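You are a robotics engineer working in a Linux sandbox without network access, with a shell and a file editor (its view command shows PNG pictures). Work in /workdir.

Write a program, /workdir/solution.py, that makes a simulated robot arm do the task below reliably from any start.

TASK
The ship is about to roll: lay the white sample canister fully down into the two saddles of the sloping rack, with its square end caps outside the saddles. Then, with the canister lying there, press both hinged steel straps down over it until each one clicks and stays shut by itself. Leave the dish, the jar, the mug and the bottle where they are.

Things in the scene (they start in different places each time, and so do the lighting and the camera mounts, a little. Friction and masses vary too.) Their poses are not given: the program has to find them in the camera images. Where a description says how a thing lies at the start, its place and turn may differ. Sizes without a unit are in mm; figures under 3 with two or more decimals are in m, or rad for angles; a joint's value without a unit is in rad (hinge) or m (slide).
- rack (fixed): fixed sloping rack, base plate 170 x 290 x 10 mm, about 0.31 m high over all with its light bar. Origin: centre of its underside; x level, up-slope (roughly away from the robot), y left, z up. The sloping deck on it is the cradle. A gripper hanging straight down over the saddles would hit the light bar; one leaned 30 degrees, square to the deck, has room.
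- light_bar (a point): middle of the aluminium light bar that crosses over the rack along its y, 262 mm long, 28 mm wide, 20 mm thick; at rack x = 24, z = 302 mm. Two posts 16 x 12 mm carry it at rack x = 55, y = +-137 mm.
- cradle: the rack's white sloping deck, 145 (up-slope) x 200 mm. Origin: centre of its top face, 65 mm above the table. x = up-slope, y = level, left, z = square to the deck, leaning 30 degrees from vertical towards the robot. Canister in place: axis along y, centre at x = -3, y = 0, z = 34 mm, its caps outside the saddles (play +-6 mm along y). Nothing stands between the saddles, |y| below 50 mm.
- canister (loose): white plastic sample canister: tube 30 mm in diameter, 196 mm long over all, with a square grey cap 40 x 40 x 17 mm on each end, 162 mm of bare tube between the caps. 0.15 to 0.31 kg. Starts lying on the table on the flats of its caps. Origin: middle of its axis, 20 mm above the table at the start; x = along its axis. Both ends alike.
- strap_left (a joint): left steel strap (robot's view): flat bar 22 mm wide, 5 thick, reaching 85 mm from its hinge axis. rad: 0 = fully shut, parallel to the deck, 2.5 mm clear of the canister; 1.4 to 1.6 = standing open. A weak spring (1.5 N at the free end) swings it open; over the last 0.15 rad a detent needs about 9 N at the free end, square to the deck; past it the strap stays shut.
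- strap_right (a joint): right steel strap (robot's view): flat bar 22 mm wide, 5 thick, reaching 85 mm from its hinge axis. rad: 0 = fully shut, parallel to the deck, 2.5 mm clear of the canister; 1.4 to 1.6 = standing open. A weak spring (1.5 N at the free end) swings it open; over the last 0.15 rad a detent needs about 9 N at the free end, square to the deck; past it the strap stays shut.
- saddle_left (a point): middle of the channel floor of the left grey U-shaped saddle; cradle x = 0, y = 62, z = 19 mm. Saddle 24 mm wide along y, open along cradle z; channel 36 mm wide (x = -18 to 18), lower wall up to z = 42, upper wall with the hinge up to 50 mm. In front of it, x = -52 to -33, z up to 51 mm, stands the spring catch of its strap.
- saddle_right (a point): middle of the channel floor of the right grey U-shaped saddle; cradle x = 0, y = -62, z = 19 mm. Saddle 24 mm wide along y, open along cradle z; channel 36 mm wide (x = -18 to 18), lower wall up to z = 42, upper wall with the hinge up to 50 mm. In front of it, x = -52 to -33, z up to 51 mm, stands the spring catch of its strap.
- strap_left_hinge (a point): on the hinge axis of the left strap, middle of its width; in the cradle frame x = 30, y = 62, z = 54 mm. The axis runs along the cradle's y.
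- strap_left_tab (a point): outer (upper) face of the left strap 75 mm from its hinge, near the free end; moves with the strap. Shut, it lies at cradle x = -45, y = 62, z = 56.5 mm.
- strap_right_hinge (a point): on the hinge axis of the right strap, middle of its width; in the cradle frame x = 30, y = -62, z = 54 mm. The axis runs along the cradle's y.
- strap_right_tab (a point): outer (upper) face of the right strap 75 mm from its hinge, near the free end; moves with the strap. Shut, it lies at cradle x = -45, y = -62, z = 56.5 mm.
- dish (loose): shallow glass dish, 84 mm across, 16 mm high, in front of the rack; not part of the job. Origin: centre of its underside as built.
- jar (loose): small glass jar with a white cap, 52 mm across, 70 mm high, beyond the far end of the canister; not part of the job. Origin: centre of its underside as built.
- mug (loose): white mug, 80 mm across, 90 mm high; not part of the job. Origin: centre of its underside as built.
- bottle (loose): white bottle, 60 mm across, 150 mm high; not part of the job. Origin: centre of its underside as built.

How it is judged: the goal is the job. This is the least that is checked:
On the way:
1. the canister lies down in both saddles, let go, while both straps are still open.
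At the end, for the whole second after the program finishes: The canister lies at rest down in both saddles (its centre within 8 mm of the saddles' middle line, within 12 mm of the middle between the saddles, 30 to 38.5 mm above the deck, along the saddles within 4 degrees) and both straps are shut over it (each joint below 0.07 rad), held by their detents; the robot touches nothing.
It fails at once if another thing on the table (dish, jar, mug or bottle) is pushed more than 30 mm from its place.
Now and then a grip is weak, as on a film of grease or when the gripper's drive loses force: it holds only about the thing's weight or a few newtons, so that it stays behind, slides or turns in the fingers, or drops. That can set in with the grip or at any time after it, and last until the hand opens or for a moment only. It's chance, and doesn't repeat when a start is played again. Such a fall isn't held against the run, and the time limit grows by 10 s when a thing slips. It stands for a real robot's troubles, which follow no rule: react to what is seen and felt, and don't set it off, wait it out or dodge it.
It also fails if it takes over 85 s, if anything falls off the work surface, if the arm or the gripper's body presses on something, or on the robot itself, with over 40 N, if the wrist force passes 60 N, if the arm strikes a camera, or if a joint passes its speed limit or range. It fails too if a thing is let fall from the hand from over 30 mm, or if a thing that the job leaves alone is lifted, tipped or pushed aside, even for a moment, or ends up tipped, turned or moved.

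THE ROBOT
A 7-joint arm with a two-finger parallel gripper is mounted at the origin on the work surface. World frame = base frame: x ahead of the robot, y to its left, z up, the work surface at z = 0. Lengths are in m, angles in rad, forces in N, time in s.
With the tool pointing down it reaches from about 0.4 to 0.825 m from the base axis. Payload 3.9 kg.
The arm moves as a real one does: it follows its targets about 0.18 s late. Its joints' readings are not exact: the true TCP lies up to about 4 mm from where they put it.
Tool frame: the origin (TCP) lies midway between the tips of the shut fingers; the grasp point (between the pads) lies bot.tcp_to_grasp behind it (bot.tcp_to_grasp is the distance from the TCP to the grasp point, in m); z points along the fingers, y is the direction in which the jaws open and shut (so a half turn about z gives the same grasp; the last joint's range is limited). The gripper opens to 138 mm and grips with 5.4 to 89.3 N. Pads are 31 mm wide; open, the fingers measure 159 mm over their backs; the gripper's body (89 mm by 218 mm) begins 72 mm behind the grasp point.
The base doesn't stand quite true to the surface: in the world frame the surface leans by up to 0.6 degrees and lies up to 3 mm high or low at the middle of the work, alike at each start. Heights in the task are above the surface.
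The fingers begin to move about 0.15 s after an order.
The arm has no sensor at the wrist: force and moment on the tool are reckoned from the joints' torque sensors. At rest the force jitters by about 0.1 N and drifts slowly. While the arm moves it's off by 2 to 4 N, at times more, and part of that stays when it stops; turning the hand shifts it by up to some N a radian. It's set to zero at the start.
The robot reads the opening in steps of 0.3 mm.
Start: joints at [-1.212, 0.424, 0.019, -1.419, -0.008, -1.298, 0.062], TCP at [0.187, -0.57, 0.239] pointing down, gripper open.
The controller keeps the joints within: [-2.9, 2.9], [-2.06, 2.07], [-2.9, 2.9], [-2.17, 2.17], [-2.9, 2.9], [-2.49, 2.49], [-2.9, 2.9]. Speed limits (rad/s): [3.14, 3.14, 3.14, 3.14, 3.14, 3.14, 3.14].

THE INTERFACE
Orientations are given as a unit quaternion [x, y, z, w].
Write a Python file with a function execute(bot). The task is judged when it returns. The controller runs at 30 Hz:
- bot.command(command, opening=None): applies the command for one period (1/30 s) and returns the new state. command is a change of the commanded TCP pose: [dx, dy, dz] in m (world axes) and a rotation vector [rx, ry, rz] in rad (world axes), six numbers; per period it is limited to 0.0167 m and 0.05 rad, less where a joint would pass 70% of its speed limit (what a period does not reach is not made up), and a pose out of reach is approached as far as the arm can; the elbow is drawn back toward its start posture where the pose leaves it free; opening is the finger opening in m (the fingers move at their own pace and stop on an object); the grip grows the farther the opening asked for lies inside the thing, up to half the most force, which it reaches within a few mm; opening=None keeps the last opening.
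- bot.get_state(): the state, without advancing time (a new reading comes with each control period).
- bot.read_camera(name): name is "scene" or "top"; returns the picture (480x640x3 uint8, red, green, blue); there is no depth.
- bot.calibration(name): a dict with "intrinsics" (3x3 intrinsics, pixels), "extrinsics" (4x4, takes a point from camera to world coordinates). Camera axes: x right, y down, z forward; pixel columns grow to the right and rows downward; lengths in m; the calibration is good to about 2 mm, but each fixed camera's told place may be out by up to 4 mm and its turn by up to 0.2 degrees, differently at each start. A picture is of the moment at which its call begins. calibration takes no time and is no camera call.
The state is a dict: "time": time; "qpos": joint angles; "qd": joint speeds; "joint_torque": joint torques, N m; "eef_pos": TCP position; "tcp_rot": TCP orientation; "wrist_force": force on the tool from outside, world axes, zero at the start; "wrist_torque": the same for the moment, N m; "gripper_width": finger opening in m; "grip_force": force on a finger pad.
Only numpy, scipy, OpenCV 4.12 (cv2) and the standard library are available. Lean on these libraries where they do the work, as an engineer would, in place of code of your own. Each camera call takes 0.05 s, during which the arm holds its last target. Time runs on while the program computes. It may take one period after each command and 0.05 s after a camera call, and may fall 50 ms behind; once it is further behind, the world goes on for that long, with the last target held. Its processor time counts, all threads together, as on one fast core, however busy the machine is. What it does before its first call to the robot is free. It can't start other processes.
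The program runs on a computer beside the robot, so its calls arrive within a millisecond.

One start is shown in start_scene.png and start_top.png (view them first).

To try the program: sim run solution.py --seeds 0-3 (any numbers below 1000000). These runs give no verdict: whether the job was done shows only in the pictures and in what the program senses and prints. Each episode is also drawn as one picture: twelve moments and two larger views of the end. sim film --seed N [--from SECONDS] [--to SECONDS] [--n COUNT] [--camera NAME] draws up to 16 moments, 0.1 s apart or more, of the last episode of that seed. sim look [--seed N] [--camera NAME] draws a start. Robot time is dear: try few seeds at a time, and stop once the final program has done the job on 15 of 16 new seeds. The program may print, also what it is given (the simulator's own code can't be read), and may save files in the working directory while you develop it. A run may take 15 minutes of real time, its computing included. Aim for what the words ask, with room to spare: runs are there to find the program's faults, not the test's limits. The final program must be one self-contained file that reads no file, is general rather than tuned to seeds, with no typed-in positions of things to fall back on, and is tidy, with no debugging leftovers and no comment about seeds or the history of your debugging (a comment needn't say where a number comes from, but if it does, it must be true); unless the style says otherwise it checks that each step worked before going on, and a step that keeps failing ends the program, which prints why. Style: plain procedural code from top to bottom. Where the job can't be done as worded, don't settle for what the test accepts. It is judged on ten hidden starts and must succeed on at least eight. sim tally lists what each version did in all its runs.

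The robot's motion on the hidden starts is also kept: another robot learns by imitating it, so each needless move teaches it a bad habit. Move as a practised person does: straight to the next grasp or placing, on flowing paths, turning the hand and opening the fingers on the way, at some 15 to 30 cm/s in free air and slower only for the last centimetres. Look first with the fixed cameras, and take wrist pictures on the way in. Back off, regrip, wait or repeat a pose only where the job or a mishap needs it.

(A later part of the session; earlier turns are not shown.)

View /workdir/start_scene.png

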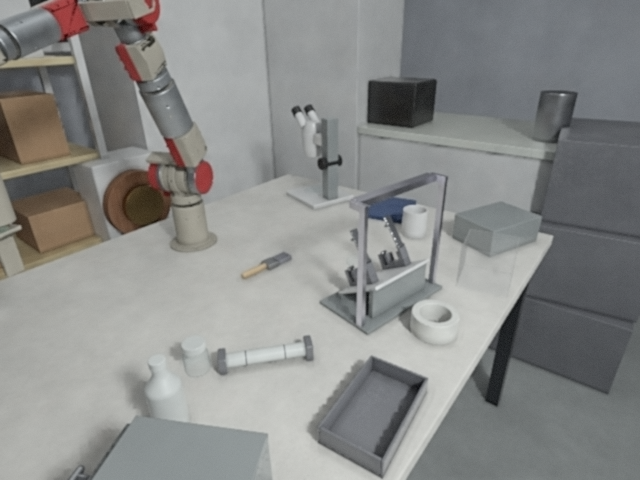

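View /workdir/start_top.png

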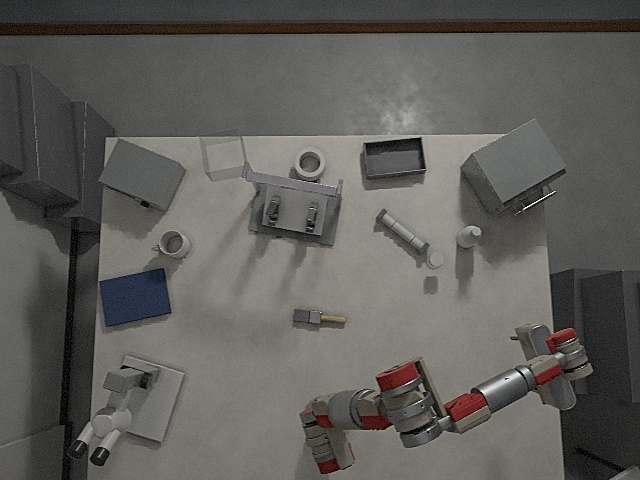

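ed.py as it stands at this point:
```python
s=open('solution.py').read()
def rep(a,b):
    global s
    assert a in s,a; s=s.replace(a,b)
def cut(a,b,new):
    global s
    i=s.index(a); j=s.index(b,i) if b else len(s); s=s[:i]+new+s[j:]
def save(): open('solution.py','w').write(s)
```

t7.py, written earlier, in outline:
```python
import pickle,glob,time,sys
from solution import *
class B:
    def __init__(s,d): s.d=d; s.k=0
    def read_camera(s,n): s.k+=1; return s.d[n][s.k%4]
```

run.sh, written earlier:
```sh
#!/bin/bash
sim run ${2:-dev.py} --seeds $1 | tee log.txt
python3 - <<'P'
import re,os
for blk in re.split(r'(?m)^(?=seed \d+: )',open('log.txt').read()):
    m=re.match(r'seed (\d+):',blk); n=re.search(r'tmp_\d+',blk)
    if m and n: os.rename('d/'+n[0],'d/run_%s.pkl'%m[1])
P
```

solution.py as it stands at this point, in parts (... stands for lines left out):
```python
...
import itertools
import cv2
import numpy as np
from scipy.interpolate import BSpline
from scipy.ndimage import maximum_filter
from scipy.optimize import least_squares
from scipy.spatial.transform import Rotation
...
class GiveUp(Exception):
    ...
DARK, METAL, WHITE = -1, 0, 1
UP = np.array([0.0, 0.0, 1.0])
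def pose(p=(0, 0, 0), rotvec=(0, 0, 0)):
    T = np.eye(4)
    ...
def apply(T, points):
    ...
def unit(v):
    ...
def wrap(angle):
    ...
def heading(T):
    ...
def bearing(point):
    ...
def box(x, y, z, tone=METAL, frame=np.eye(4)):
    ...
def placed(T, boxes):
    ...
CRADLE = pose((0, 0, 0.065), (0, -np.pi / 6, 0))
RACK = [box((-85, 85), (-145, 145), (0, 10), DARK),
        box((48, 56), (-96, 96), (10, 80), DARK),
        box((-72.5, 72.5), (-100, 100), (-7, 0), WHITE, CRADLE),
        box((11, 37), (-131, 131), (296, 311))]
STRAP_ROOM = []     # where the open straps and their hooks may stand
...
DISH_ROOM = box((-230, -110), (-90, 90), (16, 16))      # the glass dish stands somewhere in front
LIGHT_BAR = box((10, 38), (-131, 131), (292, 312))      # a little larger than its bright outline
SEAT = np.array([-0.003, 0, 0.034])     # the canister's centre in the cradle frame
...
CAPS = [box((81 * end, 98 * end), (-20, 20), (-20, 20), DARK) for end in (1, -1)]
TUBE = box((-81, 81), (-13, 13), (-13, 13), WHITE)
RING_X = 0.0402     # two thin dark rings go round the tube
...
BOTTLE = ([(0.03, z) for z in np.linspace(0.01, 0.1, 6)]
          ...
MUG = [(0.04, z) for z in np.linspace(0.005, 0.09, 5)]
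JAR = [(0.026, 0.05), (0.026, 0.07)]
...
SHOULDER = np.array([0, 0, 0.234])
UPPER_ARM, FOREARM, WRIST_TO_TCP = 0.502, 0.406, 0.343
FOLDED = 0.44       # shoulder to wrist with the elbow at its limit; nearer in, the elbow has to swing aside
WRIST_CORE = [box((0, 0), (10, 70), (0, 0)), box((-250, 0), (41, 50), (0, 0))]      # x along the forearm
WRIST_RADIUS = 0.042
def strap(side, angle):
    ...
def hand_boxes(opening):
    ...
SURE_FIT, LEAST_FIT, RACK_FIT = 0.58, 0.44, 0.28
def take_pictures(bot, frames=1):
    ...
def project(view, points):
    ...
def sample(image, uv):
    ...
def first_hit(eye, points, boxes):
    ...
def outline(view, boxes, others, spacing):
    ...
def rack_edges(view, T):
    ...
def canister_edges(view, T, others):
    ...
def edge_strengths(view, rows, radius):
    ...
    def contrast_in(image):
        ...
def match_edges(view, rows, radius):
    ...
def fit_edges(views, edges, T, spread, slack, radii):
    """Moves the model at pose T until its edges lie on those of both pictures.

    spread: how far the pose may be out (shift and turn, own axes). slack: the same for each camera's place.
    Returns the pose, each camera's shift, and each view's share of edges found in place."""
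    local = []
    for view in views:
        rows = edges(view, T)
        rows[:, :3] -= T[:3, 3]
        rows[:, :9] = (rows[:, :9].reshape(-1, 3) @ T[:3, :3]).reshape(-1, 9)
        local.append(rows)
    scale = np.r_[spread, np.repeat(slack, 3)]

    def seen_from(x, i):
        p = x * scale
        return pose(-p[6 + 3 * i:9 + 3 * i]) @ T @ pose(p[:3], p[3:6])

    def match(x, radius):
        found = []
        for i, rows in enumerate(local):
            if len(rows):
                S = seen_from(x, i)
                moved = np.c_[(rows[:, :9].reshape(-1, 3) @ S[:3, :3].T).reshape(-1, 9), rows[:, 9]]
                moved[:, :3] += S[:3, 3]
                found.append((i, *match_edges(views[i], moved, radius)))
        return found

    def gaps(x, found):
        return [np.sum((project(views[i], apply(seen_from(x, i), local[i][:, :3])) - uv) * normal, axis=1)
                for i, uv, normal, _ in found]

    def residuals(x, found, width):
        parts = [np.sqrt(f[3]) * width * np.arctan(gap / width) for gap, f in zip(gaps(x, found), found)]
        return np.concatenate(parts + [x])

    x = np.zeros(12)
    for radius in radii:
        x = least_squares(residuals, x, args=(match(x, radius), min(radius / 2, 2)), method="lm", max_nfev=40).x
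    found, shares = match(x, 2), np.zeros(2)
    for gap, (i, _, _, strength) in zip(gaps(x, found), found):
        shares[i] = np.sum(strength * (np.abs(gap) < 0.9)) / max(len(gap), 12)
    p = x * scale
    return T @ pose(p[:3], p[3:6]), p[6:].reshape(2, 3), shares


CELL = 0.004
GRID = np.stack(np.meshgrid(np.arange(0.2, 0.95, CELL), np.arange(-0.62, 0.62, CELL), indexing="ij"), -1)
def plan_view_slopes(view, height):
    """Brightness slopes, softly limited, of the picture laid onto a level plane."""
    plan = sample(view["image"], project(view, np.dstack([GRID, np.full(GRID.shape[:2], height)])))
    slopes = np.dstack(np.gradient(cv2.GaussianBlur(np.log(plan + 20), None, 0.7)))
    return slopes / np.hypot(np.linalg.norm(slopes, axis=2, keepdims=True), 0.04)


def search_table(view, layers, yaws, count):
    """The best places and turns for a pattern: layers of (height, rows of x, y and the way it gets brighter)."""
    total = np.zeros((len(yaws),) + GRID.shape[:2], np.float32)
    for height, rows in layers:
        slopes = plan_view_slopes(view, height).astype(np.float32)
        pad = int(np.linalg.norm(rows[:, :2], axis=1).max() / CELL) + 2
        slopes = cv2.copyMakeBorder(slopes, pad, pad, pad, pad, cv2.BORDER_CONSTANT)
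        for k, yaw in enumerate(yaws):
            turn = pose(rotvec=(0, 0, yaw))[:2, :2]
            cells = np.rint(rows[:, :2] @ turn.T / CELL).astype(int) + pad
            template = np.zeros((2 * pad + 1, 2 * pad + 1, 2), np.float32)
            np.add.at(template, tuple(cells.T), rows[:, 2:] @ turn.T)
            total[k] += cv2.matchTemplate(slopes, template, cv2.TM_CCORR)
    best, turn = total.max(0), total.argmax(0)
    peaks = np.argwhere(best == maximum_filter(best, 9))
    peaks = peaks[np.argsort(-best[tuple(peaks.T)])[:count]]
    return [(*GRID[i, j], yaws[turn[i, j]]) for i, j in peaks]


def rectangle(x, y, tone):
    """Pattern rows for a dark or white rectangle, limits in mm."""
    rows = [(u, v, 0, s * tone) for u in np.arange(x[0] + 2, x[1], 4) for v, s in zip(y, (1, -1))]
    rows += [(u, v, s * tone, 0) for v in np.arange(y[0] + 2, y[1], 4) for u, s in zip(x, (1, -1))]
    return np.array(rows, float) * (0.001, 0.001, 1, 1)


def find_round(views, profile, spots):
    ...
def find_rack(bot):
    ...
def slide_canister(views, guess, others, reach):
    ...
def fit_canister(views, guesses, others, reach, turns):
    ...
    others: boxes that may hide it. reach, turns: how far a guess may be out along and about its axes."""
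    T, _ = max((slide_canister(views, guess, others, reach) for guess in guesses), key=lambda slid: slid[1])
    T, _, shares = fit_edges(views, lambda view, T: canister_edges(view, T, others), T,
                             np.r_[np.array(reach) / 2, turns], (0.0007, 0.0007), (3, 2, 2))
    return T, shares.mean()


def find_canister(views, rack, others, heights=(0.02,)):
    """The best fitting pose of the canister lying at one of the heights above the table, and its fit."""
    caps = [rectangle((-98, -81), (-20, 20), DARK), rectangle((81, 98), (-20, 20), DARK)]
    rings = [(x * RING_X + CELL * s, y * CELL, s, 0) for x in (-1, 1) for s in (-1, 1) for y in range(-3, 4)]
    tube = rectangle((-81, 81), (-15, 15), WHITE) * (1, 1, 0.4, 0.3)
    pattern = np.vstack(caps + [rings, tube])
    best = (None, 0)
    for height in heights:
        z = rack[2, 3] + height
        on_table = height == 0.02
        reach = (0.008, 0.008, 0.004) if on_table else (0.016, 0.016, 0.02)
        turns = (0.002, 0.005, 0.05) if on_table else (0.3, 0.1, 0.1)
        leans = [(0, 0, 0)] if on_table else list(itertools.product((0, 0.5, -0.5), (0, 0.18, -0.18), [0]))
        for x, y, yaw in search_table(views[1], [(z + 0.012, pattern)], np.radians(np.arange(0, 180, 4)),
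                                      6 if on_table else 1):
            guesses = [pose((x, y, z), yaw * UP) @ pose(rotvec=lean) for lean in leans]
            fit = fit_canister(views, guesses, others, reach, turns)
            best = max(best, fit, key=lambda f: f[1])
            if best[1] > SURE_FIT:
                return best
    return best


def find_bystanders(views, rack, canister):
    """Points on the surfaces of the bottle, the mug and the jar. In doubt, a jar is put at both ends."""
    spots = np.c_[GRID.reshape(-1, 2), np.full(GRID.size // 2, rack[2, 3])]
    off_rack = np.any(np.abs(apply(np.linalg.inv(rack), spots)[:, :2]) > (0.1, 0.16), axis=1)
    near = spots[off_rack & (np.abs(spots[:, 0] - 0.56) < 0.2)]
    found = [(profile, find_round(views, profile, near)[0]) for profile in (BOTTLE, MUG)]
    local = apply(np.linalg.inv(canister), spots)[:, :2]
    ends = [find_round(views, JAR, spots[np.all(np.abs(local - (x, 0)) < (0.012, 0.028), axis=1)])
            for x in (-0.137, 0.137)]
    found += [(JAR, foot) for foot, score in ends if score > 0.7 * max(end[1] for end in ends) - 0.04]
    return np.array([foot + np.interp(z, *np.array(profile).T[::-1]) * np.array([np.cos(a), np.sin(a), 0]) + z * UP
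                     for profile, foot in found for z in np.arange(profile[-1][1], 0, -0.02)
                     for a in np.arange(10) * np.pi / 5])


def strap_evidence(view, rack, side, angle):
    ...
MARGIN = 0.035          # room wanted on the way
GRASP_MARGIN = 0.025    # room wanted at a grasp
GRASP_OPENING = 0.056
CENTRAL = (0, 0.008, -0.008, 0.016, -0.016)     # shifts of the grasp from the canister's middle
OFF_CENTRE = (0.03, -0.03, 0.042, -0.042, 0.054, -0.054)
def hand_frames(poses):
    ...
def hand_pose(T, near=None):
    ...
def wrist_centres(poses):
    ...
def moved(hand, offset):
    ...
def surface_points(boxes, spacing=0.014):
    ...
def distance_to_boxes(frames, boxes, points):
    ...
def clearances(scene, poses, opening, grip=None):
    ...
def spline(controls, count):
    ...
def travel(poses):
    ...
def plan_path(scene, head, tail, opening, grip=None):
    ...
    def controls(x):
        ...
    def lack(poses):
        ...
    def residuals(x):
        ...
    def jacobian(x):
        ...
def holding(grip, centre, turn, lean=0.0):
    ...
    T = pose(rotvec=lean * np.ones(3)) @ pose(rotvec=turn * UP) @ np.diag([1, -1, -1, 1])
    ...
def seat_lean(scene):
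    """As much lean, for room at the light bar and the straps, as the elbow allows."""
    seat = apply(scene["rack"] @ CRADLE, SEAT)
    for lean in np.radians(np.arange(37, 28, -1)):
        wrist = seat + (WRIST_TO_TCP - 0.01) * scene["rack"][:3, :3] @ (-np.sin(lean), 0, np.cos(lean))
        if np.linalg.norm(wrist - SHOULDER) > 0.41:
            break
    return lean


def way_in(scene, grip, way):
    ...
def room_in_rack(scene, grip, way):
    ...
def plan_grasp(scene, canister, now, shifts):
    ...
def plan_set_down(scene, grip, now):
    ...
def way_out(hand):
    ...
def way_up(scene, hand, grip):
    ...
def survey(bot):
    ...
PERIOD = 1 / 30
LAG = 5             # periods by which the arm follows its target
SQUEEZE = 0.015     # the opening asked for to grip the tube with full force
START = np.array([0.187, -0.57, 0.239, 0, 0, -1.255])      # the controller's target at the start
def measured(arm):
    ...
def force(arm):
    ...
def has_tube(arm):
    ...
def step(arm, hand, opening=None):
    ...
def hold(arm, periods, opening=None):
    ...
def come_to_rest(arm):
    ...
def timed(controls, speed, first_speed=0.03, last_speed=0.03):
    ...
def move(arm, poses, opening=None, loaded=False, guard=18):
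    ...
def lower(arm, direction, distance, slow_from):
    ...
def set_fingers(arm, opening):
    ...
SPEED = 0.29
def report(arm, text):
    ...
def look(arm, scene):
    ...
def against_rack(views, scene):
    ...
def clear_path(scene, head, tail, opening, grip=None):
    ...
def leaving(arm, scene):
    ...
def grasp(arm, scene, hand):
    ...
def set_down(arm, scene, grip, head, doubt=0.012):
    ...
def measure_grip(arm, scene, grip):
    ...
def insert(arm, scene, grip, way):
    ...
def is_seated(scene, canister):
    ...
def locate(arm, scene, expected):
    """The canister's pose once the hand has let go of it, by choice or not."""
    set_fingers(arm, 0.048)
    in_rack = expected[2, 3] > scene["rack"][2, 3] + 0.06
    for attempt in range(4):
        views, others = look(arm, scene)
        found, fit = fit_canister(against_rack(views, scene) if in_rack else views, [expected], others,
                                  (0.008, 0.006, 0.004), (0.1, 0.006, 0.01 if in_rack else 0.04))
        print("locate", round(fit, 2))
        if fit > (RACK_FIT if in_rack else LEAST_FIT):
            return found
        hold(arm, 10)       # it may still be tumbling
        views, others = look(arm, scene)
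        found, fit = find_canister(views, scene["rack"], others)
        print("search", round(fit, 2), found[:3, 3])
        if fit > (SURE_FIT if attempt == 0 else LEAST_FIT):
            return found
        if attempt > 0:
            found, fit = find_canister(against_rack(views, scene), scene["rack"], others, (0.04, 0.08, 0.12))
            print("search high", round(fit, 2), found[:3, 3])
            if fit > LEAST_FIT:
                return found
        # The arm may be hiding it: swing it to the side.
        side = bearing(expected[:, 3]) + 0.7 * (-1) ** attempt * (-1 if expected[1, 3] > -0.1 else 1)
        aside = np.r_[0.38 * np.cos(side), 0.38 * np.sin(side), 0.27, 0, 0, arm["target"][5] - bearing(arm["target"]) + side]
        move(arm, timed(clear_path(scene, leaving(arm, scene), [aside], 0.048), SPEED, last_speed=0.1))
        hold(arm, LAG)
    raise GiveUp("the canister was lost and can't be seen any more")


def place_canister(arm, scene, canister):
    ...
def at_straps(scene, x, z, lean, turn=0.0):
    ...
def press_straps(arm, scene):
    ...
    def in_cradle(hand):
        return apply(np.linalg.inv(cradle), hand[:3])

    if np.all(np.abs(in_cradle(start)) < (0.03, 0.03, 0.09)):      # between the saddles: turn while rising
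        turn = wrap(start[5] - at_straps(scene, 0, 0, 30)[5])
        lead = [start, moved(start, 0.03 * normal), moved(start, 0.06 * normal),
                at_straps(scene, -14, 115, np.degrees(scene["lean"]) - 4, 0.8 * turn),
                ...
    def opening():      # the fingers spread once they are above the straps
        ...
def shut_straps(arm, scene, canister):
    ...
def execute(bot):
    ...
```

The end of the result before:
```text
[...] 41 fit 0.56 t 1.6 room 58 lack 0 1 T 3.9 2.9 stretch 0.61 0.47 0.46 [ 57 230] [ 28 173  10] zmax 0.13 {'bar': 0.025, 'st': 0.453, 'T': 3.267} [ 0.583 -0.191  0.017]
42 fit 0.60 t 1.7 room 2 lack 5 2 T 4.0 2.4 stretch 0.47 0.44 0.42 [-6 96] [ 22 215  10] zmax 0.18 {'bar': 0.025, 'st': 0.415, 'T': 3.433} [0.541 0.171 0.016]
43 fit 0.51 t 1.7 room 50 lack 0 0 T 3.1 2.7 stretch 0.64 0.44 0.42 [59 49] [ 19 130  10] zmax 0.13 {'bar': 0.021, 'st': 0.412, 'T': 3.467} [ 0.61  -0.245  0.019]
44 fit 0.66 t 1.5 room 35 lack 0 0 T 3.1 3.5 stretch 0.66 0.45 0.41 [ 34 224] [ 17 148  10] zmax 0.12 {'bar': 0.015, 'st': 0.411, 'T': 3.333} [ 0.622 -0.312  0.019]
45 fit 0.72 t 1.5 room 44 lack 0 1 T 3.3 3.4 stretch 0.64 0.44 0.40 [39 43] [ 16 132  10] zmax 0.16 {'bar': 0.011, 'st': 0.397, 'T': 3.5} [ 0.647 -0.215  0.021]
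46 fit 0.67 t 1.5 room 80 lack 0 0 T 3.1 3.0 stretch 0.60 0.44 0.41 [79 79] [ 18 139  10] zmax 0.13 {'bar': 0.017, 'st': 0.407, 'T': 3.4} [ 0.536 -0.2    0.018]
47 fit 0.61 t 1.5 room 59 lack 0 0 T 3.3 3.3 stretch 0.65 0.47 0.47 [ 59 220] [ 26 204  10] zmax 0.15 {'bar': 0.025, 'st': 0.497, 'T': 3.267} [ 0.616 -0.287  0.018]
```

```bash
cd /workdir; python3 - <<'E'
from ed import *
rep("def search_table(view, layers, yaws, count):","def search_table(view, layers, yaws, count, allowed=True):")
rep("best, turn = total.max(0), total.argmax(0)\n    peaks = np.argwhere(best == maximum_filter(best, 9))","best, turn = total.max(0) * allowed, total.argmax(0)\n    peaks = np.argwhere(best == maximum_filter(best, 9))")
rep("def rectangle(",'''def off_rack(rack):
    """Which cells of the grid lie clear of the rack's base plate."""
    return np.any(np.abs((GRID - rack[:2, 3]) @ rack[:2, :2]) > (0.095, 0.155), axis=2)


def rectangle(''')
cut("def find_canister","def find_bystanders",'''def find_canister(views, rack, others, on_rack=False):
    """The best fitting pose of the canister, lying on the table or caught somewhere on the rack, and its fit."""
    caps = [rectangle((-98, -81), (-20, 20), DARK), rectangle((81, 98), (-20, 20), DARK)]
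    rings = [(x * RING_X + CELL * s, y * CELL, s, 0) for x in (-1, 1) for s in (-1, 1) for y in range(-3, 4)]
    pattern = np.vstack(caps + [rings, rectangle((-81, 81), (-15, 15), WHITE) * (1, 1, 0.4, 0.3)])
    if on_rack:
        heights, count, reach, turns = (0.04, 0.08, 0.12), 3, (0.016, 0.016, 0.022), (0.3, 0.1, 0.1)
        leans = list(itertools.product((0, 0.5, -0.5), (0, 0.18, -0.18), [0]))
        allowed = np.linalg.norm(GRID - rack[:2, 3], axis=2) < 0.25
    else:
        heights, count, reach, turns = (0.02,), 4, (0.008, 0.008, 0.004), (0.002, 0.005, 0.05)
        leans, allowed = [(0, 0, 0)], off_rack(rack)
    fits, yaws = [], np.radians(np.arange(0, 180, 4))
    for z in rack[2, 3] + np.array(heights):
        for x, y, yaw in search_table(views[1], [(z + 0.012, pattern)], yaws, count, allowed):
            guesses = [pose((x, y, z), yaw * UP) @ pose(rotvec=lean) for lean in leans]
            fits.append(fit_canister(views, guesses, others, reach, turns))
    FITS[:] = fits
    return max(fits, key=lambda fit: fit[1])
FITS = []


''')
rep('''    off_rack = np.any(np.abs(apply(np.linalg.inv(rack), spots)[:, :2]) > (0.1, 0.16), axis=1)
    near = spots[off_rack &''','''    near = spots[off_rack(rack).ravel() &''')
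rep("others, (0.04, 0.08, 0.12))","others, on_rack=True)")
rep("max(len(gap), 12)","max(len(gap), 24)")
rep("np.arange(37, 28, -1)","np.arange(37, 29, -1)")
rep('np.degrees(scene["lean"]) - 4','np.degrees(scene["lean"]) - 2')
save()
E
python3 - <<'E'
from t7 import *
import solution as S
r=[]
for i,f in enumerate(sorted(glob.glob('d/cap*'))):
    b=B(pickle.load(open(f,'rb'))); R,sh,V=find_rack(b); C,q=find_canister(V,R,placed(R,RACK))
    print(i,C[:2,3],'%.2f'%q,'false',[round(float(f[1]),2) for f in S.FITS if np.linalg.norm(f[0][:3,3]-C[:3,3])>.01],end=' ;\n' if i%2 else ' ; ')
E
sed -i '/^FITS = /d; /FITS\[:\]/d' solution.py; ./run.sh 3,6,17,42
```

```text
0 [ 0.589 -0.113] 0.62 false [0.23, 0.18, 0.23] ; 1 [0.603 0.065] 0.74 false [0.34, 0.24, 0.13] ;
2 [ 0.592 -0.298] 0.62 false [0.19, 0.2, 0.25] ; 3 [0.672 0.029] 0.64 false [0.15, 0.22, 0.11] ;
4 [ 0.589 -0.308] 0.66 false [0.23, 0.17, 0.22] ; 5 [0.553 0.232] 0.66 false [0.33, 0.32, 0.11] ;
6 [ 0.559 -0.109] 0.60 false [0.27, 0.31, 0.12] ; 7 [0.599 0.131] 0.57 false [0.2, 0.22, 0.33] ;
8 [ 0.528 -0.133] 0.61 false [0.19, 0.25, 0.15] ; 9 [0.544 0.105] 0.52 false [0.12, 0.24, 0.2] ;
10 [ 0.686 -0.135] 0.63 false [0.3, 0.26, 0.21] ; 11 [ 0.477 -0.213] 0.73 false [0.33, 0.21, 0.09] ;
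12 [0.514 0.223] 0.60 false [0.24, 0.32, 0.21] ; 13 [0.537 0.25 ] 0.68 false [0.25, 0.34, 0.1] ;
14 [0.608 0.053] 0.64 false [0.31, 0.21, 0.19] ; 15 [ 0.539 -0.298] 0.63 false [0.16, 0.29, 0.18] ;
16 [0.542 0.185] 0.73 false [0.23, 0.37, 0.09] ; 17 [ 0.615 -0.232] 0.66 false [0.17, 0.28, 0.2] ;
18 [0.585 0.249] 0.67 false [0.24, 0.29, 0.11] ; 19 [0.685 0.179] 0.66 false [0.24, 0.29, 0.16] ;
20 [0.654 0.087] 0.74 false [0.23, 0.32, 0.08] ; 21 [ 0.54  -0.098] 0.59 false [0.32, 0.14, 0.15] ;
22 [0.696 0.043] 0.68 false [0.22, 0.26, 0.34] ; 23 [ 0.508 -0.055] 0.57 false [0.32, 0.15, 0.14] ;
24 [0.56  0.245] 0.65 false [0.15, 0.18, 0.23] ; 25 [ 0.511 -0.08 ] 0.70 false [0.19, 0.31, 0.11] ;
26 [ 0.535 -0.152] 0.56 false [0.29, 0.15, 0.21] ; 27 [0.639 0.13 ] 0.58 false [0.14, 0.13, 0.21] ;
28 [ 0.629 -0.136] 0.61 false [0.25, 0.17, 0.13] ; 29 [ 0.602 -0.206] 0.66 false [0.22, 0.17, 0.28] ;
30 [ 0.584 -0.123] 0.66 false [0.29, 0.31, 0.17] ; 31 [0.69  0.076] 0.64 false [0.17, 0.25, 0.14] ;
32 [0.6   0.094] 0.64 false [0.15, 0.26, 0.12] ; 33 [0.696 0.144] 0.66 false [0.17, 0.19, 0.19] ;
34 [ 0.655 -0.199] 0.72 false [0.27, 0.2, 0.29] ; 35 [0.529 0.087] 0.60 false [0.26, 0.27, 0.11] ;
36 [ 0.619 -0.224] 0.57 false [0.24, 0.11, 0.16] ; 37 [0.598 0.073] 0.68 false [0.2, 0.35, 0.15] ;
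38 [ 0.609 -0.126] 0.60 false [0.16, 0.18, 0.2] ; 39 [0.545 0.233] 0.65 false [0.21, 0.32, 0.17] ;
40 [0.674 0.066] 0.72 false [0.3, 0.14, 0.22] ; 41 [ 0.583 -0.191] 0.56 false [0.3, 0.1, 0.29] ;
42 [ 0.503 -0.108] 0.56 false [0.26, 0.17, 0.11] ; 43 [ 0.61  -0.245] 0.51 false [0.33, 0.23, 0.22] ;
44 [ 0.622 -0.312] 0.66 false [0.16, 0.29, 0.23] ; 45 [ 0.647 -0.215] 0.72 false [0.17, 0.31, 0.14] ;
46 [ 0.536 -0.2  ] 0.67 false [0.23, 0.24, 0.12] ; 47 [ 0.616 -0.287] 0.61 false [0.22, 0.2, 0.17] ;
seed 3: ran (24.97 s, 1.68 s of it while the program computed)
  peaks (forces smoothed over 0.04 s; joint_speed as a share of its limit): {'wrist_N': 21.7, 'joint_speed': 0.35}
  printed:
      0.0 s  no room for a central grasp: moving the canister out first
    locate 0.61
    seat [  7.2 263.5 -58. ] [ 0.002  1.    -0.001]
    grip 0.66 [-4.  -1.   1.5] [0.1 0.2 0.1]
    lower 0.3 2
    locate 0.47
    seat [-3.4  4.9 34.3] [-0.004  1.     0.006]
     18.2 s  the canister lies in the saddles
     22.6 s  pressed the straps with up to 24 N
    press 0 [-55.  -2.  62.]
    strap [0.58 0.06 0.64]
    strap [0.74 0.08 0.62]
     23.7 s  both straps are shut
    tmp_126982350
seed 6: ran (19.25 s, 1.42 s of it while the program computed)
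  peaks (forces smoothed over 0.04 s; joint_speed as a share of its limit): {'wrist_N': 20.83, 'joint_speed': 0.53}
  printed:
    grip 0.56 [-2.8 -3.3 -1.3] [ 0.1  0.3 -0.1]
    lower -1.3 0
    locate 0.44
    seat [-3.7  1.5 33.3] [ 0.001 -1.    -0.003]
     12.1 s  the canister lies in the saddles
     16.8 s  pressed the straps with up to 22 N
    press 2 [-56.   1.  62.]
    strap [0.55 0.09 0.52]
    strap [0.57 0.11 0.41]
     17.9 s  both straps are shut
    tmp_125429755
seed 17: ran (20.7 s, 1.47 s of it while the program computed)
  peaks (forces smoothed over 0.04 s; joint_speed as a share of its limit): {'wrist_N': 24.78, 'joint_speed': 0.52}
  printed:
    grip 0.77 [1.9 3.8 1.6] [-0.1 -0.  -0.1]
    lower -0.4 6
    locate 0.61
    seat [-3.3 -0.3 34.3] [0.001 1.    0.002]
     12.9 s  the canister lies in the saddles
     18.0 s  pressed the straps with up to 25 N
    press 2 [-55.   1.  62.]
    strap [0.73 0.08 0.51]
    strap [0.79 0.06 0.41]
     19.4 s  both straps are shut
    tmp_124014798
seed 42: ran (18.59 s, 1.36 s of it while the program computed)
  peaks (forces smoothed over 0.04 s; joint_speed as a share of its limit): {'wrist_N': 22.39, 'joint_speed': 0.54}
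  printed:
    grip 0.7 [ 8.7 -1.  -3.4] [-0.2 -0.1 -0. ]
    lower -0.4 8
    locate 0.55
    seat [-1.9 -0.4 33.8] [0.003 1.    0.002]
     11.6 s  the canister lies in the saddles
     16.3 s  pressed the straps with up to 24 N
    press 2 [-56.   1.  63.]
    strap [0.21 0.01 0.44]
    strap [0.84 0.11 0.59]
     17.3 s  both straps are shut
    tmp_126864784
seed 3 drawn, picture: /workdir/pics/film_72_3.png
seed 6 drawn, picture: /workdir/pics/film_72_6.png
seed 17 drawn, picture: /workdir/pics/film_72_17.png
seed 42 drawn, picture: /workdir/pics/film_72_42.png
4 run
```

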